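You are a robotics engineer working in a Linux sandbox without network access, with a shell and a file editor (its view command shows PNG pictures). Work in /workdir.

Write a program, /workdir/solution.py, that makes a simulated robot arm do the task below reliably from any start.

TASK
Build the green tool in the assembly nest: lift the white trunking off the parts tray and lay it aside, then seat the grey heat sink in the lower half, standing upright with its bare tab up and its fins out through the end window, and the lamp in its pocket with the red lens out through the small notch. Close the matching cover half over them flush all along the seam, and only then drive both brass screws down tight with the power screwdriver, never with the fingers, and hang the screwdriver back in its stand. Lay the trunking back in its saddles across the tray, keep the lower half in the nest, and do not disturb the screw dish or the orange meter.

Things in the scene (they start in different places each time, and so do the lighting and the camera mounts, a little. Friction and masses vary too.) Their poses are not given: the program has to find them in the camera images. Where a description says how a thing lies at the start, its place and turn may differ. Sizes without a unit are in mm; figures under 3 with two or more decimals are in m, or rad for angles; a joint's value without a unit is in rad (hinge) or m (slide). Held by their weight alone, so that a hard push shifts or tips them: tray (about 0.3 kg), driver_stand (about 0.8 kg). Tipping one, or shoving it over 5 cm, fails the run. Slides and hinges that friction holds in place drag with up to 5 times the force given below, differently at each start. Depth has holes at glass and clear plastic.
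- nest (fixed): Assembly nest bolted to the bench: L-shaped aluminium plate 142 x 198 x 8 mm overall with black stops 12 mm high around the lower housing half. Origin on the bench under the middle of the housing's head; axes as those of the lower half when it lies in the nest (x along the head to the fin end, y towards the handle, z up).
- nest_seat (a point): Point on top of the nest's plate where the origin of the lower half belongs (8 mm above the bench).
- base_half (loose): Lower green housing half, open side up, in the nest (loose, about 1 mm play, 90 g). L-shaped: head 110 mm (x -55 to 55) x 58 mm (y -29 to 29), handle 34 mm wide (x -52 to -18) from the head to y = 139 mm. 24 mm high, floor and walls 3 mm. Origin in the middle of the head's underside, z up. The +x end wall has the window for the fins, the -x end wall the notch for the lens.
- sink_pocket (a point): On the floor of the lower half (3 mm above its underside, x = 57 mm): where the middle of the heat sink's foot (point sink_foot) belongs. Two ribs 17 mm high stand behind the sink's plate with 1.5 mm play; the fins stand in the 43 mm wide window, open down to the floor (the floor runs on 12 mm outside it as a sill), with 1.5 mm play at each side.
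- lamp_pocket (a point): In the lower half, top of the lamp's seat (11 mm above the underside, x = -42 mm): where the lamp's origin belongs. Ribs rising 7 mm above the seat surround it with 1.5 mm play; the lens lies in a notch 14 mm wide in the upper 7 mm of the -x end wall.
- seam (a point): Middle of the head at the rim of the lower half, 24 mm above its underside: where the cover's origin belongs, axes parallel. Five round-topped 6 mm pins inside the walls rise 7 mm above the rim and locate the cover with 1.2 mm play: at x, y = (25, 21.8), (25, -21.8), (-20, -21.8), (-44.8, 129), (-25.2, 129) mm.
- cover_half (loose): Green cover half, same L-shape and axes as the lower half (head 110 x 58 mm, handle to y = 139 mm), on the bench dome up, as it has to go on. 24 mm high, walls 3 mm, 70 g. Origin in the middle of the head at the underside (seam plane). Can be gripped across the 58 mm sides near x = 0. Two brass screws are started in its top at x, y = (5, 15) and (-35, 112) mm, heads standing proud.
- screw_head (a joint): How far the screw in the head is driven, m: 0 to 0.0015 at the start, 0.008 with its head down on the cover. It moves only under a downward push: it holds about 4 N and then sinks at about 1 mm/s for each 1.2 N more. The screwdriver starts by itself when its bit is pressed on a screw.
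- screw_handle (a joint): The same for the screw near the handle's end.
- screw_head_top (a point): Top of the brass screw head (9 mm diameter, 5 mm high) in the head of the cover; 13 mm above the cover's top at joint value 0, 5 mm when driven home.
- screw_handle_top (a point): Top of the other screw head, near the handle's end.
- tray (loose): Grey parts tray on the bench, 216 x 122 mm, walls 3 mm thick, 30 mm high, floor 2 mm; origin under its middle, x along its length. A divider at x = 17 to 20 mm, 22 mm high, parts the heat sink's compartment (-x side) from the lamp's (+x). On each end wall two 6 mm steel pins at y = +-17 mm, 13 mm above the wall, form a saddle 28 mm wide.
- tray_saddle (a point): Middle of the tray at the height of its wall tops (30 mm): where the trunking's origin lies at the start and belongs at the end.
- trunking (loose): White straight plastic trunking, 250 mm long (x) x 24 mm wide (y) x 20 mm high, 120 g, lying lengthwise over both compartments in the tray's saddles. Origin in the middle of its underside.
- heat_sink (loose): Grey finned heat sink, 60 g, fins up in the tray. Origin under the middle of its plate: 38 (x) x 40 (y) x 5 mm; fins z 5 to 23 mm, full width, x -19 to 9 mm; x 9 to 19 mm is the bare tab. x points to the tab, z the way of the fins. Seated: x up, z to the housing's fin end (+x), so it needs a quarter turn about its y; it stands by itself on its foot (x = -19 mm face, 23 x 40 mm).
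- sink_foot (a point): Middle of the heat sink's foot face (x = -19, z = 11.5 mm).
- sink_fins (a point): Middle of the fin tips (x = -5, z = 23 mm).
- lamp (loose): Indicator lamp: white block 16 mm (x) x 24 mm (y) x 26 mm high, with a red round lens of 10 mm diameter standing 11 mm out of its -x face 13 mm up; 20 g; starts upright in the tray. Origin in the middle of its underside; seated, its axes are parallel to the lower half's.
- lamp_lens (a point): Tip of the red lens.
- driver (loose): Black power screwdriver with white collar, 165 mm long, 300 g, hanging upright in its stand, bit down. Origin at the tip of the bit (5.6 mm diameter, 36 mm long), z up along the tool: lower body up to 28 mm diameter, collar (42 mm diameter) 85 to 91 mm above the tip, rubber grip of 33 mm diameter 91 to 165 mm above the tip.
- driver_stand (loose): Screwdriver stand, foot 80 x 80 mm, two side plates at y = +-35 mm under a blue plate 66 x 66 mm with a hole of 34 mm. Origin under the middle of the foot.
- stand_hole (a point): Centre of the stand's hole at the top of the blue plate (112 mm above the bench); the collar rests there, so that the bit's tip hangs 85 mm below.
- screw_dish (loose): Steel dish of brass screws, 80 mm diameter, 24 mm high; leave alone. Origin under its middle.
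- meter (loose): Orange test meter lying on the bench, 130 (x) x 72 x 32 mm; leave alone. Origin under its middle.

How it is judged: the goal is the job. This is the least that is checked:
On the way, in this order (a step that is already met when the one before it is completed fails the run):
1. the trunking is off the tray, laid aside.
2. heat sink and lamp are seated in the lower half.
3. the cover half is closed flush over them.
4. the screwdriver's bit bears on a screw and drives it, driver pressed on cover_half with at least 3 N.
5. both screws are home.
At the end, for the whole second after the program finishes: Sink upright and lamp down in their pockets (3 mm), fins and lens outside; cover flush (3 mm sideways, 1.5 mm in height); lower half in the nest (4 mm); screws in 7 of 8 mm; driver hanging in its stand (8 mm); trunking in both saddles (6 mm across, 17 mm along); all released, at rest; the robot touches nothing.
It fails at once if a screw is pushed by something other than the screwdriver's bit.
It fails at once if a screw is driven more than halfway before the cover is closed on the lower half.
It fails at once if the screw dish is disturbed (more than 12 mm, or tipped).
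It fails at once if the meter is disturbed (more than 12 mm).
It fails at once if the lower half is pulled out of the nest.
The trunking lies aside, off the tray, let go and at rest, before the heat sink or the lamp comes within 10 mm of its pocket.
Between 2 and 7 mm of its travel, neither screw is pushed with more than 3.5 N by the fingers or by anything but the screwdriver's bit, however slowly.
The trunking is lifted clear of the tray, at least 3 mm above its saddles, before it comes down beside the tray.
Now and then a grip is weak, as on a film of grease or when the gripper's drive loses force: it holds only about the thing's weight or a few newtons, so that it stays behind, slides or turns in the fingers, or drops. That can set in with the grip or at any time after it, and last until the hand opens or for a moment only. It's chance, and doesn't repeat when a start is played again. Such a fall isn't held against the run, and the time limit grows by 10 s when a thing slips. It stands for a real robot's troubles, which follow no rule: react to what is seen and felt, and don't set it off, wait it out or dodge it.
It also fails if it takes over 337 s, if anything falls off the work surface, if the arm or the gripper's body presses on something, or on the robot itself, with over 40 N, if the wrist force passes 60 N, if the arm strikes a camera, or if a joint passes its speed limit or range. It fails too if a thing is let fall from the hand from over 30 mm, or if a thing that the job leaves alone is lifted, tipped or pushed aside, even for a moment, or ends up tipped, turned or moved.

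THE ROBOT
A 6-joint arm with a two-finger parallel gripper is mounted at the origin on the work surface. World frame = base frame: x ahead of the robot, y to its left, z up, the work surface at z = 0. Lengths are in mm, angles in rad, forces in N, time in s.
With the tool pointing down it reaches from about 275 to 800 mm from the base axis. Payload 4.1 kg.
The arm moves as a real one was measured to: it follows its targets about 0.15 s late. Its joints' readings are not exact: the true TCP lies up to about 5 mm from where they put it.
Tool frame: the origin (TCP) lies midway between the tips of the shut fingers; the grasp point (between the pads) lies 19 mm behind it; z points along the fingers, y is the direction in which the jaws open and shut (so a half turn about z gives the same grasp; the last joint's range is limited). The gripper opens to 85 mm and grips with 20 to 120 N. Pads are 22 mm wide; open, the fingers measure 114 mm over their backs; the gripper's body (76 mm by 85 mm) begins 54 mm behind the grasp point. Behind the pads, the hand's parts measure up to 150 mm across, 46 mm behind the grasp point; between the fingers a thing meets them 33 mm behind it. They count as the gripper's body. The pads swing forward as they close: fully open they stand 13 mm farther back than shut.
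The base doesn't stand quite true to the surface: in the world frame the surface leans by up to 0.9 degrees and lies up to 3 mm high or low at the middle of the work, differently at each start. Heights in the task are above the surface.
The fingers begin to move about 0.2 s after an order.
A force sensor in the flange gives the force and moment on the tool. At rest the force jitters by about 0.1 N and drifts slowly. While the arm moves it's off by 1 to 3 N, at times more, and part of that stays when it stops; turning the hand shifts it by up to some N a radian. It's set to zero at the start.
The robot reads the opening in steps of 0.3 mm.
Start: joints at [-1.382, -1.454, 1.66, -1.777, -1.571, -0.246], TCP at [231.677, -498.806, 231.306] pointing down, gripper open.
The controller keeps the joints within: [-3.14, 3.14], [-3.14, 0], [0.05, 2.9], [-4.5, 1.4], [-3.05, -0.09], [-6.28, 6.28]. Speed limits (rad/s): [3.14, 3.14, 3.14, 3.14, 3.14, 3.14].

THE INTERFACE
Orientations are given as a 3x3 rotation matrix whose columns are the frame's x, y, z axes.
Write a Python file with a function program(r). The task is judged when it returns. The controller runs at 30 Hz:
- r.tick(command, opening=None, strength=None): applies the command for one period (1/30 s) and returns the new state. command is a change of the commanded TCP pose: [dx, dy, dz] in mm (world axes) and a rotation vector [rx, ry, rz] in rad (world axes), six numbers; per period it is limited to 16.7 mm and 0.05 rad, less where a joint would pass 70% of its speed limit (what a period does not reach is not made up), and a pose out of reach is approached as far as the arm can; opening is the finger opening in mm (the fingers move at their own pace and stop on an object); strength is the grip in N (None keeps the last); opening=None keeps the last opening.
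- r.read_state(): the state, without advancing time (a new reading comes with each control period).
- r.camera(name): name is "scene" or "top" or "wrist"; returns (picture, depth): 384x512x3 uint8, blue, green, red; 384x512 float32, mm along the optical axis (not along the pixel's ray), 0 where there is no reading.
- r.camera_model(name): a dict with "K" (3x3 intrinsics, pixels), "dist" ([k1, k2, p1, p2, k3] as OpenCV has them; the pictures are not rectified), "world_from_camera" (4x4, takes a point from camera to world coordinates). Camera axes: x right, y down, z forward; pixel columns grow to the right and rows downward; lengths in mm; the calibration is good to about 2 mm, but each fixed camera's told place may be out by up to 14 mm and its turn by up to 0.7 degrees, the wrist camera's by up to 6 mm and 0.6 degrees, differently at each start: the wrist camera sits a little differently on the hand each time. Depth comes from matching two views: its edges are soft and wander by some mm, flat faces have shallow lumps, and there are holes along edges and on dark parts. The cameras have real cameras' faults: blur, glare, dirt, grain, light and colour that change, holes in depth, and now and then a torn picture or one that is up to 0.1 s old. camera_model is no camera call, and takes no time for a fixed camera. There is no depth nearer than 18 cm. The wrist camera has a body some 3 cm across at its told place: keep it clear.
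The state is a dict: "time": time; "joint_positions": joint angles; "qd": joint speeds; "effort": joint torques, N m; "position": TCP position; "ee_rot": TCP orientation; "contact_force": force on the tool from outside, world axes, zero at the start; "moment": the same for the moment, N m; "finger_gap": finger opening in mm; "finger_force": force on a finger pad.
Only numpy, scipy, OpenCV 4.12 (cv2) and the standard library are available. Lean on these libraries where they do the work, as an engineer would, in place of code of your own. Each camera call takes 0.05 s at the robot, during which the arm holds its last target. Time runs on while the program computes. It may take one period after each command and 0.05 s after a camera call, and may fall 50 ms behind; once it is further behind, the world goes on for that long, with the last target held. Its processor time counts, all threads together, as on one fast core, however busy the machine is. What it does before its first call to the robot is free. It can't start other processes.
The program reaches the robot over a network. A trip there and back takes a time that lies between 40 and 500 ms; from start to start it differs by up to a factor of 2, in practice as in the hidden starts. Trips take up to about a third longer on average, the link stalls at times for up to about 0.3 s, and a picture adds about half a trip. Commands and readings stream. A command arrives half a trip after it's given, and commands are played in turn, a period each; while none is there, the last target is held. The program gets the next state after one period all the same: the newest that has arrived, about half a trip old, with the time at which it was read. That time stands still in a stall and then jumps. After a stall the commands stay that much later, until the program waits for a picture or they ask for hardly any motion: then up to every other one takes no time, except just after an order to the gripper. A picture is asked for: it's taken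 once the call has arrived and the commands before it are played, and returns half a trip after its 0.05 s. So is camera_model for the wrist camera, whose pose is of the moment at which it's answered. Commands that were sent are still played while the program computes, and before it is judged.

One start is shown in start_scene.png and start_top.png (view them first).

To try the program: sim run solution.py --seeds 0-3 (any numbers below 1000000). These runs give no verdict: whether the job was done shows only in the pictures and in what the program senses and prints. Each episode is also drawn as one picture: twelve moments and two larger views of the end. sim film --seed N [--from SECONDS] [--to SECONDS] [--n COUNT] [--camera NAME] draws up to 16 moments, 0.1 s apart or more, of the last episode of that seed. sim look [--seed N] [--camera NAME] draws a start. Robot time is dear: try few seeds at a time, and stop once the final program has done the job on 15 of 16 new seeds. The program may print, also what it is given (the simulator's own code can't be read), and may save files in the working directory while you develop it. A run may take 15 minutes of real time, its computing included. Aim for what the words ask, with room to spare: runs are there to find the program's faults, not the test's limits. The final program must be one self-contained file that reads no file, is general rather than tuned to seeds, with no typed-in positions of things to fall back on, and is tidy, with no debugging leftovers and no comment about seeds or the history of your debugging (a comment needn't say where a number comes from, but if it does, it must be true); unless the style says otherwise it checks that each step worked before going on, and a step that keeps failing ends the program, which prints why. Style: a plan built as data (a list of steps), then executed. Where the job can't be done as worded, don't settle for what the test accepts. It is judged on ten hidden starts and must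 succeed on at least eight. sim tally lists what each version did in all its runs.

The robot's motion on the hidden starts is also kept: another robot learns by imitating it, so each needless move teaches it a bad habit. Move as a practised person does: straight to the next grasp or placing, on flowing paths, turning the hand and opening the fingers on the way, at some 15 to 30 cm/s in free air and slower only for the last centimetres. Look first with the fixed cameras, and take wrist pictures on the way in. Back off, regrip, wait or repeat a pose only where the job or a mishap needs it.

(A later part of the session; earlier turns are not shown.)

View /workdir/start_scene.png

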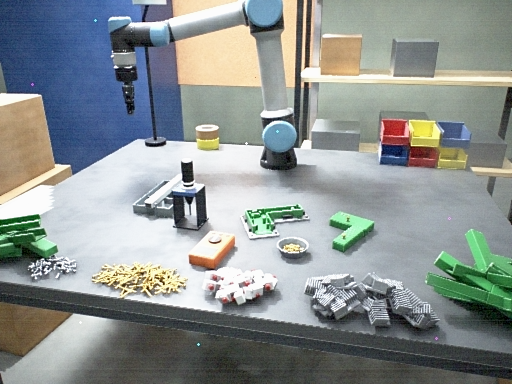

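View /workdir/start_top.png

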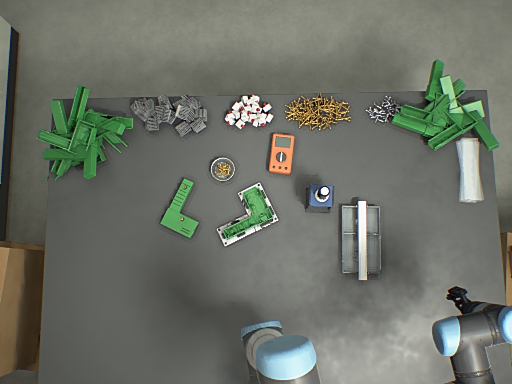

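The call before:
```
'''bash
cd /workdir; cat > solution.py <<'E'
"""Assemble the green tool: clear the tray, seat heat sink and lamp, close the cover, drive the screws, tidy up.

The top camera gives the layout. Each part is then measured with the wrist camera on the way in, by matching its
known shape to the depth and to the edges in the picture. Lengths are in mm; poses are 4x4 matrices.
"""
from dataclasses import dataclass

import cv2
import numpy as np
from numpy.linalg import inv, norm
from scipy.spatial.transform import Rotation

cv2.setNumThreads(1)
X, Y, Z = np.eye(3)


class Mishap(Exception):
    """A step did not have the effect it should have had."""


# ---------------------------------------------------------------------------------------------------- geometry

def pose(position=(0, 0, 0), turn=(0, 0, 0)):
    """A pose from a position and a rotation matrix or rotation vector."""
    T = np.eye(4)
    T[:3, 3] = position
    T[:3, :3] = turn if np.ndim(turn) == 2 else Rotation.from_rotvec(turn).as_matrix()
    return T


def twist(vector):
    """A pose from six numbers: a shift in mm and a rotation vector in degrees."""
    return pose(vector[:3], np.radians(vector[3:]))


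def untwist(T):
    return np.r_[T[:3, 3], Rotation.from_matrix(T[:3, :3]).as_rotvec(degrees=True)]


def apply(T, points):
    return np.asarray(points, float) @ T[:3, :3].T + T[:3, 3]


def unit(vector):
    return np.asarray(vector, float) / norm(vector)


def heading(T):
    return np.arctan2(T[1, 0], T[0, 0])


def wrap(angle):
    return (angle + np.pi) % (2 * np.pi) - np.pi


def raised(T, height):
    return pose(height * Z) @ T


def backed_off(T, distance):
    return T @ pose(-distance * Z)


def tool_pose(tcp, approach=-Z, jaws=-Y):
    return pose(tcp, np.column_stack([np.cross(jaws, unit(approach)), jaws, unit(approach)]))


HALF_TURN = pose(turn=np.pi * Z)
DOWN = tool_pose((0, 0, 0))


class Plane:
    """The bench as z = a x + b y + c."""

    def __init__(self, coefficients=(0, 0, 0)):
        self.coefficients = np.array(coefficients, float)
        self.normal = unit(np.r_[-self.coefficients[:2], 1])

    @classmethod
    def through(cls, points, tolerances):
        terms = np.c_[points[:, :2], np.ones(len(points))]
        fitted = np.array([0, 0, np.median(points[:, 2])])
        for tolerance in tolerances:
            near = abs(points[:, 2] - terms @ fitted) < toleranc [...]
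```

    def project(self, points):
        xy = points[..., :2] / np.maximum(points[..., 2:], 1)
        r2 = (xy ** 2).sum(-1, keepdims=True)
        k1, k2, _, _, k3 = self.dist
        return xy * (1 + r2 * (k1 + r2 * (k2 + r2 * k3))) * np.diag(self.K)[:2] + self.K[:2, 2]


class View:
    """One picture with its depth, and what is known to stand in the way in it."""

    def __init__(self, picture, depth, lens, camera):
        smooth = cv2.medianBlur(picture, 3)
        hot = cv2.absdiff(picture, smooth).max(2, keepdims=True) > 45
        self.picture = np.where(hot, smooth, picture).astype(np.float32)
        self.depth, self.lens, self.camera = depth, lens, camera
        self.bench, self.blockers, self._heights = Plane(), [], None

    def cloud(self, step=1):
        depth = self.depth[::step, ::step]
        return apply(self.camera, self.lens.rays[::step, ::step] * depth[..., None]), depth > 0

    def project(self, points):
        return self.lens.project(apply(inv(self.camera), points))

    def sample(self, image, points=None, pixels=None, missing=0.0):
        pixels = self.project(points) if pixels is None else pixels
        table = pixels.reshape(len(pixels), -1, 2).astype(np.float32)
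        values = cv2.remap(image, table, None, cv2.INTER_LINEAR, borderValue=missing)
        return values.reshape(pixels.shape[:-1] + image.shape[2:])

    def heights(self, xy, level):
        """The height above the bench of what is seen where points at the given level would be; NaN if unknown."""
        if self._heights is None:
            points, valid = self.cloud()
            heights = np.where(valid, self.bench.height(points), -1e3).astype(np.float32)
            heights = np.where(valid, heights, cv2.dilate(heights, np.ones((3, 3))))
            self._heights = np.where(heights > -999, heights, np.nan).astype(np.float32)
        z = xy @ self.bench.coefficients[:2] + self.bench.coefficients[2] + level
        return self.sample(self._heights, np.dstack([xy, z]), missing=np.nan)

    def visible(self, pieces, blockers):
        points = (0.9 * pieces + 0.1 * pieces[:, ::-1]).reshape(-1, 3)
        pixels = self.project(points)
        seen = ((pixels > 5) & (pixels < np.array(self.depth.shape[::-1]) - 6)).all(1)
        for shape, T in blockers:
            seen &= ~shape.hides(apply(inv(T), self.camera[:3, 3]), apply(inv(T), points))
        return seen.reshape(-1, 2).all(1) & (norm(pixels[::2] - pixels[1::2], axis=1) > 1.8)

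    def slopes(self, pieces, reach):
        """The colour gradient across each piece of edge, at offsets along its normal in the picture."""
        offsets = np.arange(-reach - 1, reach + 1.01, 0.5)
        ends = self.project(pieces)
        along = ends[:, 1] - ends[:, 0]
        normals = along[:, ::-1] * (1, -1) / norm(along, axis=1, keepdims=True)
        spots = ends[:, :1] + along[:, None] * np.linspace(0.12, 0.88, 8)[:, None]
        colour = self.sample(self.picture, pixels=spots[:, :, None] + normals[:, None, None] * offsets[:, None])
        colour = colour.mean(1)
        slopes = norm(colour[:, 4:] - colour[:, :-4] + colour[:, 3:-1] - colour[:, 1:-3], axis=2) / 3
        return offsets[2:-2], slopes, normals

    def nearest_edges(self, pieces):
        """For each piece: the offset in pixels of the edge next to it, how distinct that is, and the normal."""
        offsets, slopes, normals = self.slopes(pieces, 2)
        inner = slopes[:, 1:-1]
        crest = (inner >= slopes[:, :-2]) & (inner > slopes[:, 2:])
        best = 1 + np.argmax(crest * inner * np.exp(-0.5 * (offsets[1:-1] / 1.2) ** 2), 1)
        a, b, c = (slopes[np.arange(len(slopes)), best + i] for i in (-1, 0, 1))
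        misses = offsets[best] + 0.25 * np.clip((a - c) / np.minimum(a - 2 * b + c, -1e-6), -1, 1)
        return misses, crest.any(1) * b ** 2 / (b ** 2 + 8 ** 2), normals

    def sensitivity(self, pieces, normals, frame):
        """Pixels that each piece moves along its normal for each mm and degree of a twist in the frame."""
        middles = pieces.mean(1)
        moves = [np.broadcast_to(axis, middles.shape) for axis in frame[:3, :3].T]
        moves += [np.cross(np.radians(axis), middles - frame[:3, 3]) for axis in frame[:3, :3].T]
        shifts = self.project(middles + 0.05 * np.array(moves)) - self.project(middles)
        return (shifts * normals).sum(2).T / 0.05


def fit_edges(view, shape, guess, search, slack, frame=None):
    """Moves a shape onto the edges in the picture. Returns its pose and the share of its edges that were found.

    search maps twist axes of the frame (the shape's own by default) to the ranges that are tried exhaustively;
    slack gives the error to be expected along each of the six axes in the least-squares fit that follows.
    """
    frame = guess if frame is None else frame
    pieces = apply(guess, shape.pieces)
    pieces = pieces[view.visible(pieces, [(shape, guess)] + [b for b in view.blockers if b[0] is not shape])]
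    if len(pieces) < 6:
        return guess, 0.0

    def moved(vector):
        return frame @ twist(vector) @ inv(frame)

    axes, ranges = list(search), np.array(list(search.values()), float)
    rates = view.sensitivity(pieces, view.slopes(pieces, 1)[2], frame)[:, axes]
    spans = ranges * abs(rates).max(0)
    grid = np.meshgrid(*[np.linspace(-r, r, 2 * min(int(s) + 1, 13) + 1) for r, s in zip(ranges, spans)])
    grid = np.stack(grid, -1).reshape(-1, len(axes))
    offsets, slopes, _ = view.slopes(pieces, int(spans.sum()) + 1)
    columns = (grid.astype(np.float32) @ (2 * rates.T).astype(np.float32) + 0.5 - 2 * offsets[0]).astype(np.int32)
    scores = (slopes / (slopes + 25))[np.arange(len(pieces)), columns].mean(1)
    vector = np.zeros(6)
    vector[axes] = grid[np.argmax(scores * (1 - 0.03 * ((grid / ranges) ** 2).sum(1)))]

    prior = np.diag(0.4 / np.asarray(slack, float))
    for scale in (1.5, 1.2, 0.9, 0.7, 0.5, 0.5):
        current = apply(moved(vector), pieces)
        misses, distinct, normals = view.nearest_edges(current)
        weights = np.sqrt(distinct / (1 + (misses / scale) ** 2))
        rates = view.sensitivity(current, normals, frame @ pose(vector[:3]))
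        vector += np.linalg.lstsq(np.vstack([rates * weights[:, None], prior]),
                                  np.r_[misses * weights, -prior @ vector], rcond=None)[0]
    return moved(vector) @ guess, float(np.mean(distinct * (abs(misses) < 0.8)))


def grid_around(centre, count, cell):
    steps = np.arange(-count, count + 1) * cell
    return np.stack(np.meshgrid(steps, steps, indexing="ij"), -1) + centre


def template(boxes, around, cell, gap, ring):
    """A zero-sum kernel: positive on the footprint of boxes, negative on a ring round the footprint of others."""
    count = int((norm(abs(around[:, :2]).max(2), axis=1).max() + gap + ring) / cell) + 1
    xy = grid_around((0, 0), count, cell)
    inside = np.clip(0.5 - outside(boxes, xy) / cell, 0, 1)
    border = abs(outside(around, xy) - gap - ring / 2) < ring / 2
    return (inside / inside.sum() - border / border.sum()).astype(np.float32) / 2


def correlate(feature, kernel, yaws):
    """The match of the kernel at each yaw and each cell of the feature map."""
    centre = ((len(kernel) - 1) / 2,) * 2
    turned = (cv2.warpAffine(kernel, cv2.getRotationMatrix2D(centre, np.degrees(yaw), 1), kernel.shape)
              for yaw in yaws)
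    feature = np.nan_to_num(feature).astype(np.float32)
    return np.array([cv2.filter2D(feature, -1, k, borderType=cv2.BORDER_CONSTANT) for k in turned])


def resting(shape, up):
    """The pose of a shape that lies on z = 0 with the given side up."""
    T = pose(turn=Rotation.align_vectors([Z], [up])[0].as_matrix())
    return raised(T, -apply(T, shape.corners)[:, 2].min())


def match_depth(view, shape, rest, support, centre, radius, yaws):
    """The place near centre where a shape, lying as in rest, best fits the depth, and the score (1 is perfect)."""
    cell = 2.0
    boxes = np.sort(apply(rest, shape.solid.transpose(0, 2, 1)).transpose(0, 2, 1), axis=2).round(3)
    xy = grid_around(centre, int((radius + abs(boxes[:, :2]).max() + 10) / cell), cell)
    levels = [top for top in np.unique(boxes[:, 2, 1])
              if (outside(boxes[boxes[:, 2, 1] >= top], boxes[:, :2].mean(2))
                  < outside(np.r_[boxes[boxes[:, 2, 1] > top], boxes[:1] + 1e3], boxes[:, :2].mean(2))).any()]
    scores = 0
    for top in levels:
        excess = view.heights(xy, support + top) - support - top
        feature = np.where(excess < 0, np.maximum(1 + excess / min(top / 2, 15), -1), np.maximum(1 - excess / 8, 0))
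        kernel = template(boxes[boxes[:, 2, 1] == top], boxes[boxes[:, 2, 1] >= top], cell, 2, 6)
        scores = scores + correlate(feature, kernel, yaws) / len(levels)
    scores[:, norm(xy - centre, axis=2) > radius] = -1
    k, i, j = np.unravel_index(scores.argmax(), scores.shape)
    return view.bench.frame(xy[i, j], yaws[k], support) @ rest, float(scores[k, i, j])


class Layout:
    """The bench as the top camera sees it: rough poses of the larger things, and where there is room."""
    CELL = 4.0

    def __init__(self, view):
        points, valid = view.cloud(2)
        self.xy = np.stack(np.meshgrid(np.arange(180, 860, self.CELL), np.arange(-660, 660, self.CELL),
                                       indexing="ij"), -1)
        valid &= (abs(points[..., 0] - 500) < 300) & (abs(points[..., 1]) < 600)
        view.bench = Plane.through(points[valid], (24, 12, 6, 6))
        self.view, self.reachable = view, (norm(self.xy, axis=2) < 790) & (self.xy[..., 0] < 770)
        self.heights = np.nan_to_num(view.heights(self.xy, 22))
        self.taken = abs(cv2.GaussianBlur(self.heights, (0, 0), 2)) > 9

    def peak(self, scores, yaws):
        k, i, j = np.unravel_index((scores * self.reachable).argmax(), scores.shape)
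        return pose((*self.xy[i, j], 0), yaws[k] * Z)

    def footprint(self, boxes, T):
        return outside(boxes, apply(inv(T), np.dstack([self.xy, 0 * self.heights]))[..., :2])

    def housings(self):
        """The two green L-shapes: the lower half, which stands out less from its nest, and the cover."""
        z = self.xy @ self.view.bench.coefficients[:2] + self.view.bench.coefficients[2] + 22
        colour = self.view.sample(cv2.GaussianBlur(self.view.picture, (0, 0), 0.8), np.dstack([self.xy, z]))
        green = np.clip((colour[..., 1] - colour[..., ::2].max(2)) / 25, 0, 1)
        feature = green + np.clip(self.heights, -10, 26) / 24 - np.clip(self.heights - 36, 0, 30) / 20
        boxes, yaws = COVER_SHAPE.boxes, np.radians(np.arange(0, 360, 4))
        scores = correlate(feature, template(boxes, boxes, self.CELL, 12, 16), yaws)
        first = self.peak(scores, yaws)
        second = self.peak(scores * (self.footprint(boxes, first) > 55), yaws)

        def step_up(T):
            distance = self.footprint(boxes, T)
            return self.heights[distance < -6].mean() - self.heights[abs(distance - 8) < 6].mean()

        return sorted((first, second), key=step_up)

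    def trunking(self, top):
        heights, boxes = self.view.heights(self.xy, top), TRUNKING_SHAPE.boxes
        feature = np.clip(heights, 0, top) - np.clip(heights - top - 12, 0, top)
        yaws = np.radians(np.arange(-90, 90, 3))
        return self.peak(correlate(feature, template(boxes, boxes, self.CELL, 6, 16), yaws), yaws)

    def stand(self):
        tall, boxes = abs(self.view.heights(self.xy, STAND_TOP) - 150) < 65, STAND_SHAPE.boxes
        return self.peak(correlate(tall, template(boxes, boxes, self.CELL, 22, 20), [0]), [0])

    def room(self, boxes, yaw, margin, near):
        """The place closest to near where boxes, turned by yaw, keep the margin from all that is on the bench."""
        xy = grid_around((0, 0), int((abs(boxes[:, :2]).max() + margin) * 1.2 / self.CELL), self.CELL)
        kernel = (outside(boxes, xy) < margin).astype(np.float32)
        reach = norm(self.xy, axis=2)
        free = (correlate(self.taken, kernel, [yaw])[0] < 1) & (reach > 380) & (reach < 740)
        free &= (abs(self.xy[..., 1]) < 600) & (self.xy[..., 0] > 280) & (self.xy[..., 0] < 700)
        if not free.any():
            raise Mishap("there is no room on the bench")
        return self.xy[free][norm(self.xy[free] - near, axis=1).argmin()]


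def wrist_axes(tool):
    """The centre of the arm's wrist, the direction of its shoulder axis and that of its fifth axis."""
    centre = apply(tool, (0, 0, -273))
    pan = np.arctan2(centre[1], centre[0]) - np.arcsin(min(134 / norm(centre[:2]), 1))
    shoulder = np.array([-np.sin(pan), np.cos(pan), 0])
    return centre, shoulder, unit(np.cross(shoulder, tool[:3, 2]))


class WristCamera:
    """Takes pictures, and learns from them how the camera really sits on the hand.

    Its place and roll come from where the open pads appear. Its tilt comes from the bench, which seems to lean
    differently at each turn of the hand; offsets of the arm's joints are solved for along with it.
    """

    def __init__(self, r, tool):
        model = r.camera_model("wrist")
        self.r, self.lens = r, Lens(model)
        self.told = inv(tool) @ model["world_from_camera"]
        self.pad_fits, self.lean_rows, self.leans = [], [], []
        self.shift, self.tilt = np.zeros(6), np.zeros(2)

    def mount(self):
        pads = pose((0, 0, -25))
        return pads @ pose(turn=(*self.tilt, 0)) @ inv(pads) @ inv(twist(self.shift)) @ self.told

    def learn_place(self, view, gap):
        view.camera = self.told
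        outline = pad_outline(gap)
        search = {0: 2, 1: 2, 2: 2} if self.pad_fits else {0: 8, 1: 8, 2: 7}
        T, quality = fit_edges(view, outline, twist(self.shift), search, (5, 5, 5, 0.01, 0.01, 0.5))
        if quality > 0.5:
            self.pad_fits.append((untwist(T), quality ** 6))
            self.shift = np.average([f for f, _ in self.pad_fits], 0, [w for _, w in self.pad_fits])

    def learn_tilt(self, tool, normal):
        _, shoulder, fifth = wrist_axes(tool)
        axes = np.array([tool[:3, 0], tool[:3, 1], tool[:3, 2], shoulder, fifth])
        effect = np.cross(Z, axes)[:, :2].T
        self.lean_rows.append(np.c_[effect, np.eye(2)])
        self.leans.append(normal[:2] + effect[:, :2] @ self.tilt)
        prior = np.diag(0.05 / np.array([0.3, 0.3, 0.3, 0.4, 0.4, 0.6, 0.6]))
        self.tilt = np.linalg.lstsq(np.vstack(self.lean_rows + [prior]),
                                    np.concatenate(self.leans + [np.zeros(7)]), rcond=None)[0][:2]

    def look(self, arm, bench, covered):
        """A view from where the arm stands; covered lists the footprints within which the bench is not bare."""
        arm.settle()
        picture, depth = self.r.camera("wrist")
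        tool, gap = arm.read(), arm.gap
        view = View(picture, depth, self.lens, self.told)
        if gap > 80:
            self.learn_place(view, gap)
        view.camera = tool @ self.mount()
        points, bare = view.cloud(4)
        bare &= (abs(bench.height(points)) < 16) & (depth[::4, ::4] < 480)
        for boxes, T in covered:
            bare &= outside(boxes, apply(inv(T), points)[..., :2]) > 12
        if bare.sum() > 800:
            local = apply(inv(view.camera), points[bare])
            self.learn_tilt(tool, Plane.through(points[bare], (8, 4, 2, 1.2, 1.2)).normal)
            view.camera = tool @ self.mount()
            bench = Plane.through(apply(view.camera, local), (8, 4, 2, 1.2, 1.2))
        view.bench, view.tool, view.blockers = bench, tool, [(hand_shape(gap), tool)]
        return view


# ------------------------------------------------------------------------------------------------------ motion

PERIOD = 1 / 30
FAST, NEAR, SLOW = 280.0, 130.0, 45.0       # mm/s in free air, close to things, and for the last centimetre
TURN_RATE = 1.3                             # rad/s
YAW_LIMIT = 4.4                             # keeps the last joint within its range


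def coordinates(T, yaw_near):
    """A tool pose as position, yaw, pitch and roll from pointing down, with the yaw unwrapped."""
    yaw, pitch, roll = Rotation.from_matrix((T @ DOWN)[:3, :3]).as_euler("ZYX")
    yaw = yaw_near + wrap(yaw - yaw_near)
    return np.r_[T[:3, 3], wrap(yaw) if abs(yaw) > YAW_LIMIT else yaw, pitch, roll]


def from_coordinates(c):
    return pose(c[:3], Rotation.from_euler("ZYX", c[3:]).as_matrix()) @ DOWN


class Arm:
    def __init__(self, r):
        self.r, self.state = r, r.read_state()
        self.command = coordinates(self.tool, 0.0)
        self.holding = None                 # width of what is between the pads

    @property
    def tool(self):
        return pose(self.state["position"], self.state["ee_rot"])

    @property
    def target(self):
        return from_coordinates(self.command)

    @property
    def gap(self):
        return self.state["finger_gap"]

    @property
    def force(self):
        return self.state["contact_force"]

    @property
    def lag(self):
        return self.command[:3] - self.state["position"]

    def read(self):
        self.state = self.r.read_state()
        return self.tool

    def tick(self, command=None, **gripper):
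        command = self.command if command is None else command
        turn = Rotation.from_euler("ZYX", command[3:]) * Rotation.from_euler("ZYX", self.command[3:]).inv()
        self.state = self.r.tick(np.r_[command[:3] - self.command[:3], turn.as_rotvec()], **gripper)
        self.command = np.array(command)
        if self.holding and self.gap < self.holding - 5:
            self.holding = None
            raise Mishap("the part slipped out of the fingers")

    def wait(self, done, seconds):
        """Holds still until done() is true or the robot's clock has run on by the given time."""
        end = self.state["time"] + seconds
        while not done() and self.state["time"] < end:
            self.tick()
        return done()

    def settle(self, within=0.5):
        def arrived():
            error = untwist(inv(self.target) @ self.tool)
            return norm(error[:3]) + 3 * norm(error[3:]) < within

        if not self.wait(arrived, 1.2):
            self.command = coordinates(self.tool, self.command[3])      # the controller has cut a command short

    def path(self, legs):
        """Commands for each period along (pose, speed) legs, and the period in which each leg ends."""
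        knots, times = [self.command], [0.0]
        for T, speed in legs:
            knots.append(coordinates(T, knots[-1][3]))
            step = knots[-1] - knots[-2]
            times.append(times[-1] + max(norm(step[:3]) / speed, norm(step[3:]) / TURN_RATE, 1e-3) / PERIOD)
        window = np.hanning(17)[1:-1] / np.hanning(17).sum()
        periods = np.arange(2 - len(window), np.ceil(times[-1]) + len(window))
        columns = [np.convolve(np.interp(periods, times, c), window, "valid") for c in np.transpose(knots)]
        return np.transpose(columns), np.array(times) + len(window) // 2

    def travel(self, legs, opening=None, after=0, limit=22.0):
        """Follows the legs with rounded corners; the fingers go to opening once the first `after` legs are done."""
        commands, ends = self.path(legs)
        unloaded, trail = self.force, [self.command]
        for i, command in enumerate(commands):
            self.tick(command, opening=opening if i == int(ends[after]) - (0 if after else 7) else None)
            trail.append(command)
            if norm(self.force - unloaded) > limit:
                reached = np.argmin([norm(c[:3] - self.state["position"]) for c in trail])
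                self.holding, holding = None, self.holding
                for c in trail[:max(reached - 4, 0):-1]:
                    self.tick(c)
                self.holding = holding
                raise Mishap("the hand bumped into something")

    def press(self, direction, distance, speed, force, lead=3.0):
        """Creeps along the direction until something pushes back with the force; tells whether it did.

        speed is a function of the distance left. The command never leads the last reading by more than lead,
        which bounds the force however late the readings are.
        """
        self.wait(lambda: norm(self.lag) < lead + 1, 1.0)
        unloaded, end = self.force, self.state["time"] + 4 + distance / 3
        while self.state["time"] < end:
            if (unloaded - self.force) @ direction > force:
                return True
            if distance <= 0 and self.lag @ direction < 0.15:
                break
            step = np.clip(min(lead - self.lag @ direction, distance), 0, speed(distance) * PERIOD)
            self.tick(self.command + np.r_[step * direction, 0, 0, 0])
            distance -= step
        return False

    def ease(self, direction):
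        """Takes the push along the direction out of the command."""
        self.tick(self.command - np.r_[max(self.lag @ direction, 0) * direction, 0, 0, 0])

    def grip(self, width, strength):
        self.tick(opening=0, strength=strength)
        firm = self.wait(lambda: self.state["finger_force"] > 0.8 * strength or self.gap < width - 6, 1.5)
        self.tick()
        self.tick()
        if not firm or abs(self.gap - width) > 3:
            raise Mishap(f"the fingers closed to {self.gap:.1f} mm with {self.state['finger_force']:.0f} N")
        self.holding = width

    def release(self, opening):
        self.holding = None
        self.tick(opening=opening)
        if not self.wait(lambda: self.gap > opening - 6, 2.0):
            raise Mishap("the fingers do not open")


HAND_SPHERES = np.array([(0, 35, -20, 18), (0, -35, -20, 18), (0, 0, -10, 15), (0, 48, -65, 28), (0, -48, -65, 28),
                         (0, 0, -100, 48), (0, 0, -150, 46), (78, -14, -143, 26), (0, 0, -210, 48)], float)


def clearance(tool, stand, load=()):
    """The gap between the stand with its screwdriver and the hand, the wrist and the points of the load."""
    centre, shoulder, fifth = wrist_axes(tool)
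    forearm = centre + 100 * fifth - 127 * shoulder
    if not 225 < norm(forearm - 163 * Z) < 805:
        return -np.inf
    load = np.reshape(load, (-1, 3))
    centres = np.vstack([apply(tool, np.r_[HAND_SPHERES[:, :3], load]), centre, centre + 100 * fifth, forearm])
    radii = np.r_[HAND_SPHERES[:, 3], np.zeros(len(load)), 62, 62, 62]
    across = norm(centres[:, :2] - stand[:2, 3], axis=1)
    columns = ((52, STAND_TOP), (21, STAND_TOP - DRIVER_HANGS + DRIVER_LENGTH))
    return min((np.hypot(np.maximum(across - radius, 0), np.maximum(centres[:, 2] - stand[2, 3] - top, 0))
                - radii).min() for radius, top in columns)


# ---------------------------------------------------------------------------------------------------- the work

FOUND = 0.45                                # share of a shape's edges that must be found for a fit to count
ON_BENCH = (20, 20, 0.8, 0.15, 0.15, 10)    # slack of a fit, see fit_edges
IN_HAND = (3, 0.3, 3, 0.5, 4, 0.5)
SEATED = (2, 2, 2, 1.5, 1.5, 3)


class Cell:
    """What is known about the bench, and the skills that the plan is made of."""

    def __init__(self, r):
        self.r, self.arm = r, Arm(r)
        self.camera = WristCamera(r, self.arm.tool)
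        self.bench, self.layout = Plane(), None
        self.top_error = np.zeros(2)        # from the top camera's places to the wrist camera's
        self.poses, self.measured, self.lost = {}, set(), {}
        self.held, self.in_hand, self.taken_from = None, None, None
        self.way_out = []                   # legs that take the hand clear before it goes anywhere else

    # Looking

    def survey(self):
        model = self.r.camera_model("top")
        self.layout = layout = Layout(View(*self.r.camera("top"), Lens(model), model["world_from_camera"]))
        (base, cover), trunking, stand = layout.housings(), layout.trunking(50), layout.stand()
        layout.taken |= (layout.footprint(NEST_FOOTPRINT, base) < 0) | (layout.footprint(TRAY_FOOTPRINT, trunking) < 0)
        rough = {BASE: base, COVER: cover, TRUNKING: trunking, TRAY: trunking, STAND: stand, DRIVER: stand}
        self.poses = {part: raised(T, part.support) for part, T in rough.items()}
        self.look()

    def look(self):
        covered = [(NEST_FOOTPRINT, self.poses[BASE]), (TRAY_FOOTPRINT, self.poses[TRAY])]
        view = self.camera.look(self.arm, self.bench, covered)
        self.bench = view.bench
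        view.blockers += [(part.shape, view.tool @ self.in_hand if part is self.held else self.poses[part])
                          for part in (TRUNKING, SINK, LAMP, COVER, DRIVER) if part in self.measured]
        return view

    def record(self, part, T):
        """Notes a measured pose. The first sight of a thing also corrects those known from the top camera only."""
        if part not in self.measured and part in (TRUNKING, BASE, COVER):
            shift = T[:2, 3] - self.poses[part][:2, 3]
            self.top_error += shift
            for other in self.poses.keys() - self.measured:
                self.poses[other] = self.bench.frame(self.poses[other][:2, 3] + shift, heading(self.poses[other]),
                                                     other.support)
        self.poses[part] = T
        self.measured.add(part)

    def find(self, view, part, centre, radius, yaws, support=None, up=Z):
        """Looks for a part by its depth, then its edges. Returns a score and the pose."""
        support = part.support if support is None else support
        rest = np.eye(4) if up is Z else resting(part.shape, up)
        T, score = match_depth(view, part.shape, rest, support, np.asarray(centre[:2]), radius, yaws)
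        T, quality = fit_edges(view, part.shape, T, {0: 3.5, 1: 3.5, 5: 2 if len(yaws) < 30 else 6}, ON_BENCH,
                               T @ inv(rest))
        return (score + quality if quality > FOUND and score > 0.2 else 0.0), T

    def locate(self, view, part):
        """Measures a part that is known, at least roughly, to be in view."""
        guess, score = self.poses[part], 0.0
        if part in self.measured:
            frame = view.bench.frame(guess[:2, 3], heading(guess), view.bench.height(guess[:3, 3]))
            lean = pose(turn=np.cross(guess[:3, 2], frame[:3, 2]) * (guess[2, 2] > 0.999))
            guess = pose(guess[:3, 3], (lean @ guess)[:3, :3])
            T, quality = fit_edges(view, part.shape, guess, {0: 4, 1: 4, 2: 3}, (5, 5, 2, 0.2, 0.2, 2), frame)
            score = quality * (quality > FOUND)
        if not score and guess[2, 2] > 0.999:
            yaws = heading(guess) + np.radians(np.arange(-45, 45, 3) if part is STAND else np.arange(-9, 10, 1.5))
            score, T = self.find(view, part, guess[:2, 3], 45, yaws, view.bench.height(guess[:3, 3])
                                 if part in self.measured else None)
        if score:
            self.record(part, T)
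        return score > 0

    def need(self, view, part):
        """Like locate, with a second picture if the first is spoilt. Returns the view that was good."""
        if not self.locate(view, part):
            view = self.look()
            if not self.locate(view, part):
                if part.grasps:
                    self.lost[part] = self.poses[part][:3, 3]
                raise Mishap(f"the {part.name} is not where it should be")
        return view

    def check_hold(self, view):
        """Measures how the held part sits in the fingers."""
        for last_try in (False, True):
            T, quality = fit_edges(view, self.held.shape, view.tool @ self.in_hand, {0: 4, 2: 5, 4: 5}, IN_HAND,
                                   view.tool)
            if quality > FOUND:
                self.in_hand = inv(view.tool) @ T
                return view
            if last_try:
                raise Mishap(f"the {self.held.name} has shifted in the fingers")
            view = self.look()

    def overlook(self, xy, height, yaw=None):
        """Goes to where the wrist camera has the point in the middle of its picture, and looks."""
        yaw = self.arm.command[3] if yaw is None else yaw
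        self.go(self.bench.frame(xy, yaw, height) @ pose((0.25 * height - 40, 0, 0)) @ DOWN)
        return self.look()

    def search(self, part):
        """Finds a part that has fallen or shifted, on whichever side it lies."""
        spot, yaws = self.lost[part][:2], np.radians(np.arange(0, 360, 6 if part.rolls else 3))
        for offset in ((0, 0), (-110, 0), (0, 120), (0, -120), (110, 0)):
            view = self.overlook(spot + offset, 150 if part.rolls else 230)
            view.blockers = view.blockers[:1]
            supports = {part.support, 0} if part.rolls else {part.support, 0, 32}
            score, T = max((self.find(view, part, spot + offset, 100, yaws, support, up) for support in supports
                            for up in [up for up, _ in part.rolls] or [Z]), key=lambda found: found[0])
            if score > 1.0:
                self.record(part, T)
                del self.lost[part]
                return
        raise Mishap(f"the {part.name} cannot be found")

    # Moving

    def go(self, goal, opening=None):
        """Leaves the last place and travels to the goal by the shortest way that keeps clear of the stand."""
        legs, self.way_out = self.way_out, []
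        start = coordinates(legs[-1][0], self.arm.command[3]) if legs else self.arm.command
        end = coordinates(goal, start[3])
        load = apply(self.in_hand, self.held.shape.pieces[::3, 0]) if self.held else ()
        if self.held is DRIVER:
            load = ()

        def gap(knots):
            samples = np.vstack([np.linspace(a, b, 9) for a, b in zip(knots, knots[1:])])
            return min(clearance(from_coordinates(c), self.poses[STAND], load) for c in samples)

        wanted = min(30, gap([start, start]) - 3, gap([end, end]) - 3)
        routes = [[start, end]]
        for size in (50, 100, 150, 210):
            for detour in (size * Z, -size * X, size * (Z - X) * 0.75):
                routes.append([start, *(a + np.r_[detour, 0, 0, 0] for a in np.linspace(start, end, 5)[[1, 3]]), end])
        route = next((knots for knots in routes if gap(knots) >= wanted), None) or max(routes, key=gap)
        self.arm.travel(legs + [(from_coordinates(c), FAST) for c in route[1:]], opening, len(legs))

    def choose_grasp(self, part, goal):
        """The grasp that suits both where the part lies and its goal with the least turning, or None."""
        options = []
        for rank, grasp in enumerate(part.grasps):
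            pick, place = self.poses[part] @ grasp, goal @ grasp
            gaps = [clearance(T, self.poses[STAND]) for T in (pick, backed_off(pick, part.standoff), place)]
            if pick[2, 2] < -0.6 and (part is DRIVER or min(gaps) > 6):
                turning = abs(wrap(heading(pick) - self.arm.command[3])) + abs(wrap(heading(place) - heading(pick)))
                options.append((turning + rank * {LAMP: 9, COVER: 0.8}.get(part, 0), rank))
        return part.grasps[min(options)[1]] if options else None

    def pick(self, part, grasp, width=None):
        """Goes to the part, measures it on the way in and grips it."""
        width = width or part.width
        first_sight = not self.camera.pad_fits or part is TRUNKING and TRAY not in self.measured
        self.go(backed_off(self.poses[part] @ grasp, part.standoff), None if first_sight else
                width + part.opening - part.width)
        view = self.need(self.look(), part)
        if part is TRUNKING and TRAY not in self.measured:
            view.blockers.append((part.shape, self.poses[part]))
            self.locate(view, TRAY)
        if part is DRIVER:
            view.blockers.append((part.shape, self.poses[part]))
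            self.need(view, STAND)
            self.poses[part] = self.poses[part] @ pose(turn=(self.arm.command[3] - heading(self.poses[part])) * Z)
        tool = self.poses[part] @ grasp
        self.way_out = [(backed_off(tool, part.standoff), NEAR)]
        self.arm.travel([(backed_off(tool, min(part.standoff - 15, 45)), FAST * 0.7), (backed_off(tool, 8), NEAR * 0.8),
                         (tool, SLOW)], width + part.opening - part.width, limit=14)
        self.arm.settle(2.0)
        self.arm.grip(width, part.strength)
        self.held, self.in_hand, self.taken_from = part, inv(grasp), self.poses[part]
        up = self.bench.normal
        self.way_out = [(pose(12 * up) @ tool, SLOW * 1.5), (pose(part.lift * up) @ tool, NEAR * 1.3)]

    def lower(self, goal, engages, force):
        """Lowers the held part until it bears. Returns how far above the goal it came to rest."""
        tool, up = goal @ inv(self.in_hand), self.bench.normal
        above = (self.arm.command[:3] - tool[:3, 3]) @ up
        self.way_out = [(pose(max(above, engages + 15) * up) @ tool, NEAR)]
        legs = [(pose(height * up) @ tool, speed) for height, speed in ((engages + 12, NEAR), (engages + 2, SLOW))]
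        self.arm.travel(legs if above > engages + 14 else legs[1:], limit=14)
        overrun = 5.0
        bears = self.arm.press(-up, engages + 2 + overrun, lambda left: 14 if left > overrun + 2.5 else 4, force)
        height = (self.arm.state["position"] - tool[:3, 3]) @ up
        self.arm.ease(-up)
        if not bears:
            raise Mishap(f"the {self.held.name} meets nothing to rest on")
        return height

    def let_go(self):
        part, tool = self.held, self.arm.target
        self.poses[part], self.held = tool @ self.in_hand, None
        self.arm.release(self.arm.gap + min(part.opening - part.width, 18))
        depth = max(-apply(self.in_hand, part.shape.corners)[:, 2].min(), 0)
        self.way_out = [(backed_off(tool, 10), SLOW * 1.5), (backed_off(tool, depth + 22), NEAR * 1.2)]

    def put_down(self, goal, margin=3):
        """Carries the held part to a flat place and leaves it there."""
        self.go(raised(goal, 35) @ inv(self.in_hand))
        self.lower(goal, margin, 4.0)
        self.let_go()

    def free_spot(self, boxes, yaw, margin, near):
        xy = self.layout.room(boxes, yaw, margin, near - self.top_error)
        return self.bench.frame(xy + self.top_error, yaw)

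    def turn_over(self, part):
        """Moves a part that cannot be taken as it lies to a free spot, turning a better side up if need be."""
        T = self.poses[part]
        up, next_up = max(part.rolls, key=lambda roll: T[2, :3] @ roll[0])
        jaws = np.cross(up, next_up) if up @ next_up < 0.5 else Y
        corners = part.shape.corners[:8] if part is LAMP else part.shape.corners
        tcp, outward = (corners.min(0) + corners.max(0)) / 2, unit(up + next_up)
        while min((tcp @ side - (corners @ side).min()) for side in (up, next_up)) < 12:
            tcp = tcp + outward
        grasp = max(either_way(tool_pose(tcp, -outward, jaws)),
                    key=lambda g: (T @ g)[2, 0] - 0.01 * abs(wrap(heading(T @ g) - self.arm.command[3])))
        self.pick(part, grasp, np.ptp(corners @ jaws))
        rest = resting(part.shape, next_up)
        spot = self.free_spot(np.array([[(-20, 20)] * 3], float), 0, 70, T[:2, 3])

        def room_for_next(goal):
            return min(clearance(goal @ g, self.poses[STAND]) for g in (grasp, part.grasps[0]))

        goals = [spot @ pose(turn=yaw * Z) @ rest for yaw in np.radians(np.arange(0, 360, 30))]
        self.put_down(max(goals, key=lambda goal: min(room_for_next(goal), 40)
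                          - abs(wrap(heading(goal @ grasp) - self.arm.command[3]))))

    def take(self, part, goal):
        """Gets the part into the hand with a grasp that suits the goal."""
        for _ in range(4):
            if self.held is part:
                return
            if part in self.lost:
                self.search(part)
            if part is DRIVER:
                self.poses[part] = self.poses[part] @ pose(turn=(self.arm.command[3] - heading(self.poses[part])) * Z)
            grasp = self.choose_grasp(part, goal)
            if grasp is not None:
                self.pick(part, grasp)
            elif part.rolls:
                self.turn_over(part)
        if self.held is not part:
            raise Mishap(f"the {part.name} cannot be grasped as it lies")

    def recover(self):
        """After a mishap: empties the hand safely and takes it clear."""
        part = self.held
        if part and not self.arm.holding:
            self.lost[part], self.held = apply(self.arm.tool @ self.in_hand, part.shape.corners.mean(0)), None
            self.way_out = [(raised(self.arm.target, 30), NEAR)]
            self.arm.release(part.opening)
        elif part:
            self.put_down(self.taken_from, 15)
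        elif self.arm.state["finger_force"] > 0.5 or self.arm.gap < 20:
            self.arm.release(self.arm.gap + 16)

    # Steps

    def lay_aside(self, part):
        """Takes the trunking off the tray, lays it on the bench and finds the parts that were under it."""
        self.take(part, self.poses[part])
        T = self.poses[TRAY]
        goal = self.free_spot(part.shape.boxes, heading(self.poses[part]), 36, T[:2, 3])
        self.layout.taken |= self.layout.footprint(part.shape.boxes, pose((*-self.top_error, 0)) @ goal) < 0
        over = goal @ inv(self.in_hand)
        self.go(raised(over, 65))
        height = self.lower(goal, 2, 4.0)
        self.let_go()
        if height > 4:
            raise Mishap(f"the {part.name} came down {height:.0f} mm above the bench")

    def find_in_tray(self, *parts):
        view = self.overlook(self.poses[TRAY][:2, 3], 130)
        view = self.need(view, TRUNKING)
        view = self.need(view, TRAY)
        for part in parts:
            score, T = self.find(view, part, self.poses[TRAY][:2, 3], 100, np.radians(np.arange(0, 360, 6)))
            if not score:
                raise Mishap(f"the {part.name} is not to be seen in the tray")
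            self.record(part, T)

    def goal_of(self, part, seat):
        goal = self.poses[seat.host] @ seat.place
        if part is DRIVER:
            return goal @ pose(turn=(self.arm.command[3] - heading(goal)) * Z)
        if part is TRUNKING and goal[:3, 0] @ self.poses[part][:3, 0] < 0:
            return goal @ HALF_TURN
        return goal

    def insert(self, part, seat):
        """Takes a part, puts it in its seat and checks that it sits there."""
        self.take(part, self.goal_of(part, seat))
        for last_try in (False, False, True):
            self.go(raised(self.goal_of(part, seat), seat.hover) @ inv(self.in_hand))
            view = self.check_hold(self.look())
            if part is not COVER:
                self.need(view, seat.host)
            height = self.lower(self.goal_of(part, seat), seat.engages, seat.force)
            if height < 2.5:
                break
            if last_try:
                raise Mishap(f"the {part.name} catches {height:.1f} mm above its seat")
        self.let_go()
        self.go(backed_off(self.arm.target, 55 if part is not COVER else 75))
        self.confirm(part, seat)

    def confirm(self, part, seat):
        for last_try in (False, True):
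            view = self.look()
            if part is not COVER:
                self.locate(view, seat.host)
            goal = self.goal_of(part, seat)
            T, quality = fit_edges(view, part.shape, goal, {0: 3, 1: 3, 2: 4}, SEATED,
                                   view.bench.frame(goal[:2, 3], heading(self.poses[seat.host]),
                                                    view.bench.height(goal[:3, 3])))
            error = (T[:3, 3] - goal[:3, 3]) @ self.poses[seat.host][:3, :3]
            error = np.r_[error, norm(untwist(inv(goal) @ T)[3:])]
            if quality > FOUND:
                self.poses[part] = T
                if (abs(error) < seat.tolerance).all():
                    return
            if last_try:
                raise Mishap(f"the {part.name} does not sit in its place")

    def drive(self, screw):
        """Presses the screwdriver's bit on a screw until its head is down on the cover."""
        self.take(DRIVER, self.poses[DRIVER])

        def home():
            T = self.poses[COVER] @ pose((*SCREWS[screw], COVER_TOP + SCREW_HOME))
            return T @ pose(turn=(self.arm.command[3] - heading(T)) * Z) @ inv(self.in_hand)

        stroke = SCREW_PROUD - SCREW_HOME
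        if self.way_out and self.way_out[-1][0][2, 3] > home()[2, 3] + 60:
            away = self.way_out[-1][0].copy()
            away[:2, 3] += 70 * unit(home()[:2, 3] - away[:2, 3])
            self.way_out.append((away, FAST))
        self.go(raised(home(), stroke + 22))
        self.need(self.check_hold(self.look()), COVER)
        tool, up = home(), self.bench.normal
        self.way_out = [(pose((stroke + 20) * up) @ tool, NEAR)]
        self.arm.travel([(pose((stroke + 10) * up) @ tool, NEAR * 0.6), (pose((stroke + 2) * up) @ tool, SLOW)], limit=14)
        tight = self.arm.press(-up, stroke + 6, lambda left: 4.0 if left > 5 else 2.5, 24, lead=2.5)
        height = (self.arm.state["position"] - tool[:3, 3]) @ up
        self.arm.ease(-up)
        if not tight or abs(height) > 2:
            raise Mishap(f"the {screw} screw did not come tight ({height:+.1f} mm)")


@dataclass(frozen=True)
class Step:
    name: str
    skill: object
    arguments: tuple = ()


PLAN = [
    Step("survey the bench", Cell.survey),
    Step("lay the trunking aside", Cell.lay_aside, (TRUNKING,)),
    Step("find the parts in the tray", Cell.find_in_tray, (SINK, LAMP)),
    Step("seat the heat sink", Cell.insert, (SINK, SINK_POCKET)),
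    Step("seat the lamp", Cell.insert, (LAMP, LAMP_POCKET)),
    Step("close the cover", Cell.insert, (COVER, SEAM)),
    Step("drive the screw in the head", Cell.drive, ("head",)),
    Step("drive the screw in the handle", Cell.drive, ("handle",)),
    Step("hang up the screwdriver", Cell.insert, (DRIVER, HOLE)),
    Step("lay the trunking back", Cell.insert, (TRUNKING, SADDLES)),
]
ATTEMPTS = 4


def execute(cell, step):
    """Carries out a step, recovering from mishaps; tells whether it worked."""
    for attempt in range(ATTEMPTS):
        try:
            if attempt:
                cell.recover()
            step.skill(cell, *step.arguments)
            print(f"{cell.arm.state['time']:6.1f} s  done: {step.name}")
            return True
        except Mishap as mishap:
            print(f"{cell.arm.state['time']:6.1f} s  {step.name}: {mishap}")
    return False


def program(r):
    cell = Cell(r)
    for step in PLAN:
        if not execute(cell, step):
            print(f"Stopped: could not {step.name} in {ATTEMPTS} attempts.")
            return
    print("The tool is assembled.")
E
cat > devtail.py <<'E'

# ---- development wrapper
import pickle,os,traceback,time as _time
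np.set_printoptions(precision=2,suppress=True,linewidth=170)
LOG=dict(views=[],fits=[],ticks=[],ev=[]);_C=[None]
_names={id(p.shape):p.name for p in (BASE,TRAY,STAND,TRUNKING,SINK,LAMP,COVER,DRIVER)}
def _now():return _C[0].arm.state['time'] if _C[0] else 0
def _ev(*a):
    LOG['ev'].append(f"{_now():6.1f} "+" ".join(str(x) for x in a))
_vi=View.__init__
def _vinit(s,p,d,l,c):
    _vi(s,p,d,l,c);s.k=len(LOG['views']);LOG['views'].append(dict(im=p,d=d,m=dict(K=l.K,dist=l.dist),t=_now(),camera=c))
View.__init__=_vinit
_lk=WristCamera.look
def _look(s,*a):
    v=_lk(s,*a);LOG['views'][v.k].update(camera=v.camera,tool=v.tool,bench=v.bench.coefficients,gap=a[0].gap,told=s.told)
    _ev('look',v.k,'tcp',v.tool[:3,3],'normal',np.degrees(v.bench.normal[:2]),'z0',round(-v.bench.height(v.tool[:3,3]*[1,1,0]),1),'tilt',np.degrees(s.tilt),'shift',s.shift[[0,1,2,5]]);return v
WristCamera.look=_look
_fe=fit_edges
def fit_edges(view,shape,guess,search,slack,frame=None,**k):
    T,q=_fe(view,shape,guess,search,slack,frame,**k);n=_names.get(id(shape),'pads');f=guess if frame is None else frame
    LOG['fits'].append(dict(k=view.k,name=n,guess=guess,T=T,q=q,search=search,slack=slack,frame=frame,camera=view.camera,bl=[(_names.get(id(s),'hand'),t) for s,t in view.blockers]))
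    _ev('   fit',n,f'q={q:.2f}','moved',untwist(inv(f)@T@inv(guess)@f),'at',T[:3,3],round(np.degrees(heading(T)),1));return T,q
_md=match_depth
def match_depth(*a,**k):
    o=_md(*a,**k);_ev('   depth',_names.get(id(a[1])),f'{o[1]:.2f}');return o
_tk=Arm.tick
def _tick(s,*a,**k):
    try:_tk(s,*a,**k)
    finally:
        t=s.state;LOG['ticks'].append(np.r_[t['time'],s.command,t['position'],t['contact_force'],t['finger_gap'],t['finger_force'],t['moment'],t['joint_positions']])
Arm.tick=_tick
def _wrap(cls,n):
    f=getattr(cls,n)
    def g(s,*a,**k):
        o=f(s,*a,**k);_ev(n,'->',o if np.ndim(o)==0 and not isinstance(o,View) else '', 'gap',round(_C[0].arm.gap,1));return o
    setattr(cls,n,g)
for _c,_n in ((Cell,'lower'),(Arm,'grip'),(Arm,'press'),(Arm,'release'),(Cell,'go')):_wrap(_c,_n)
_ci=Cell.__init__
def _cinit(s,r):_ci(s,r);_C[0]=s
Cell.__init__=_cinit
_prog=program
def program(r):
    t0=_time.time()
    try:_prog(r)
    except Exception:traceback.print_exc();print(traceback.format_exc())
    finally:
        LOG['ticks']=np.array(LOG['ticks']);tag=f"{int(_time.time())%100000}_{os.getpid()%1000}_{int(LOG['views'][0]['im'].sum())%1000}"
        pickle.dump(LOG,open(f'/workdir/data/r_{tag}.pkl','wb'));print('log',tag,'real',round(_time.time()-t0))
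E
cat > t_off.py <<'E'
import pickle,glob,time,numpy as np,cv2
from solution import *
np.set_printoptions(precision=2,suppress=True,linewidth=170)
for fn in sorted(glob.glob('data/p0_*'))[:4]+sorted(glob.glob('data/p2_*')):
    D=pickle.load(open(fn,'rb'));(im,d),m=D['top'];t=time.time()
    L=Layout(View(im,d,Lens(m),m['world_from_camera']));o=L.housings()+[L.trunking(50),L.stand()]
    L.taken |= (L.footprint(NEST_FOOTPRINT, o[0]) < 0) | (L.footprint(TRAY_FOOTPRINT, o[2]) < 0)
    print(round(time.time()-t,2),[np.r_[T[:2,3],np.degrees(heading(T))] for T in o],L.room(TRUNKING_SHAPE.boxes,heading(o[2]),36,o[2][:2,3]))
class FA:
    def settle(s):pass
    def read(s):return s.T
class FR:
    def camera(s,n):return s.p
    def camera_model(s,n):return s.m
    def read_state(s):return s.s
D=pickle.load(open('data/p1_0.pkl','rb'));r=FR();r.m=D['m'];r.s=pickle.load(open('data/p0_0.pkl','rb'))['s']
c=Cell(r);a=FA();o=D['o']
def P(v,z):return pose((v[0],v[1],z),v[2]*Z)
c.poses={BASE:P(o['nest'],8),COVER:P(o['cover'],0),TRUNKING:P(o['trunk'],30),TRAY:P(o['trunk'],0),STAND:P(o['stand'],0),DRIVER:P(o['stand'],27)}
c.arm=a
import solution
_fe=solution.fit_edges;_md=solution.match_depth
ims=[]
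from dbg import draw
def fe(v,s,g,*A):
    t=time.time();T,q=_fe(v,s,g,*A);print('   fit',round(q,2),untwist(inv(g)@T),T[:3,3],round(np.degrees(heading(T)),1),round(time.time()-t,3))
    if len(s.boxes):items.append((s.pieces[v.visible(apply(T,s.pieces),[(s,T)]+[b for b in v.blockers if b[0] is not s])],T,(0,0,255)))
    return T,q
def md(*A):
    t=time.time();o=_md(*A);print('   depth',round(o[1],2),round(time.time()-t,3));return o
solution.fit_edges=fe;solution.match_depth=md
for k,parts in [('tr',[TRUNKING,TRAY]),('tray',[SINK,LAMP]),('nest',[BASE]),('nest_lo40',[BASE]),('stand',[DRIVER,STAND]),('cover',[COVER])]:
    S=D[k];r.p=S['im'],S['d'];a.T=S['T'];a.gap=S['s']['finger_gap'];t=time.time();items=[];v=c.look();print(k,round(time.time()-t,3),np.degrees(c.camera.tilt),c.camera.shift)
    if k=='tray':v.blockers=v.blockers[:1]
    for p in parts:
        if p.rolls:print(p.name,c.find(v,p,c.poses[TRAY][:2,3],100,np.radians(np.arange(0,360,6)))[0])
        else:print(p.name,c.locate(v,p));v.blockers.append((p.shape,c.poses[p])) if p.grasps else 0
    ims.append(draw(v,items,2,(60,0,460,330)))
cv2.imwrite('m.png',np.vstack([np.hstack(ims[i:i+2]) for i in (0,2,4)]))
E
python3 t_off.py
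```

```text
2.17 [array([588.,  60.,  24.]), array([ 428., -192.,  180.]), array([408., 288.,   0.]), array([ 584., -236.,    0.])] [408. 400.]
1.77 [array([556., -68.,  24.]), array([528., 184.,   4.]), array([ 484., -224.,    0.]), array([ 672., -144.,    0.])] [ 484. -336.]
1.51 [array([496., -36.,  -4.]), array([568., 412., 172.]), array([ 568., -232.,   -6.]), array([620., 196.,   0.])] [ 556. -340.]
1.72 [array([536.,  12.,  -8.]), array([548., 356.,   0.]), array([ 540., -352.,   -6.]), array([676., 124.,   0.])] [ 516. -464.]
1.74 [array([496.,  -8., -20.]), array([ 464., -368.,   56.]), array([556., 308.,   0.]), array([ 584., -228.,    0.])] [556. 428.]
1.87 [array([504., -12., -32.]), array([ 600., -308.,   96.]), array([560., 360.,   6.]), array([ 652., -168.,    0.])] [572. 252.]
1.72 [array([516., -68., -16.]), array([ 504., -288.,  136.]), array([460., 352.,   0.]), array([700., -32.,   0.])] [460. 240.]
1.71 [array([ 576., -168.,  -16.]), array([ 388., -308.,  -76.]), array([460., 212.,  -6.]), array([708.,  96.,   0.])] [440. 104.]
   fit 0.93 [ 1.105  0.355  4.12   0.    -0.    -0.251] [1.105 0.355 4.12 ] -0.3 0.051
tr 0.094 [-0.014  0.052] [ 1.105  0.355  4.12   0.    -0.    -0.251]
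   depth 0.66 0.15
   fit 0.99 [-0.323 -2.986 -1.384 -0.001  0.02  -0.676] [529.67  375.016  34.809] -0.7 0.022
trunking True
   depth 0.45 0.093
   fit 0.96 [ 0.142  0.06  -0.681  0.019 -0.018 -0.718] [523.808 375.076   5.543] -0.7 0.032
tray True
   fit 0.91 [-0.074  0.006  0.156  0.    -0.001 -0.008] [1.032 0.361 4.276] -0.3 0.045
tray 0.098 [-0.015  0.052] [ 1.071  0.358  4.192  0.001 -0.001 -0.255]
   depth 0.64 0.469
   fit 0.78 [ 0.241  1.001 -0.573 -0.031  0.009 -0.733] [484.805 379.318   8.031] 89.3 0.042
heat sink 1.4269769191741943
   depth 0.83 0.35
   fit 0.99 [ 0.303 -0.864 -0.499 -0.001 -0.043  0.676] [583.923 374.169   7.59 ] -11.3 0.028
lamp 1.8260621428489685
   fit 0.89 [-0.051 -0.004  0.012  0.    -0.001 -0.074] [1.02  0.354 4.204] -0.3 0.027
nest 0.078 [0.004 0.134] [ 1.056  0.357  4.196  0.001 -0.001 -0.277]
   depth 0.64 0.272
   fit 0.92 [ 0.218 -0.534 -0.867 -0.038  0.001  0.663] [511.857  38.469  13.713] -2.3 0.078
lower half True
nest_lo40 0.04 [0.004 0.138] [ 1.056  0.357  4.196  0.001 -0.001 -0.277]
   fit 0.88 [ 0.094 -0.01   0.164 -0.045 -0.014  0.028] [511.95   38.456  13.876] -2.3 0.047
lower half True
   fit 0.93 [ 0.008  0.017 -0.003  0.001 -0.    -0.015] [1.065 0.373 4.192] -0.3 0.029
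stand 0.078 [0.009 0.141] [ 1.059  0.361  4.195  0.001 -0.001 -0.281]
   depth 0.76 0.055
   fit 0.67 [-2.563 -2.529 -1.123  0.078 -0.063  0.103] [ 697.29  -154.064   32.978] 0.1 0.03
screwdriver True
   depth 0.46 0.088
   fit 0.94 [-4.639  4.322 -1.526  0.003 -0.016 -0.185] [ 696.252 -154.563    5.581] 14.8 0.04
stand True
   fit 0.96 [-0.151 -0.018  0.164  0.    -0.    -0.023] [0.907 0.344 4.359] -0.3 0.033
cover 0.078 [-0.1    0.163] [ 1.022  0.357  4.234  0.001 -0.001 -0.286]
   depth 0.92 0.199
   fit 0.95 [ 0.189  0.965 -2.401  0.049  0.018  0.371] [ 520.899 -113.807    4.672] 116.9 0.105
cover True
```

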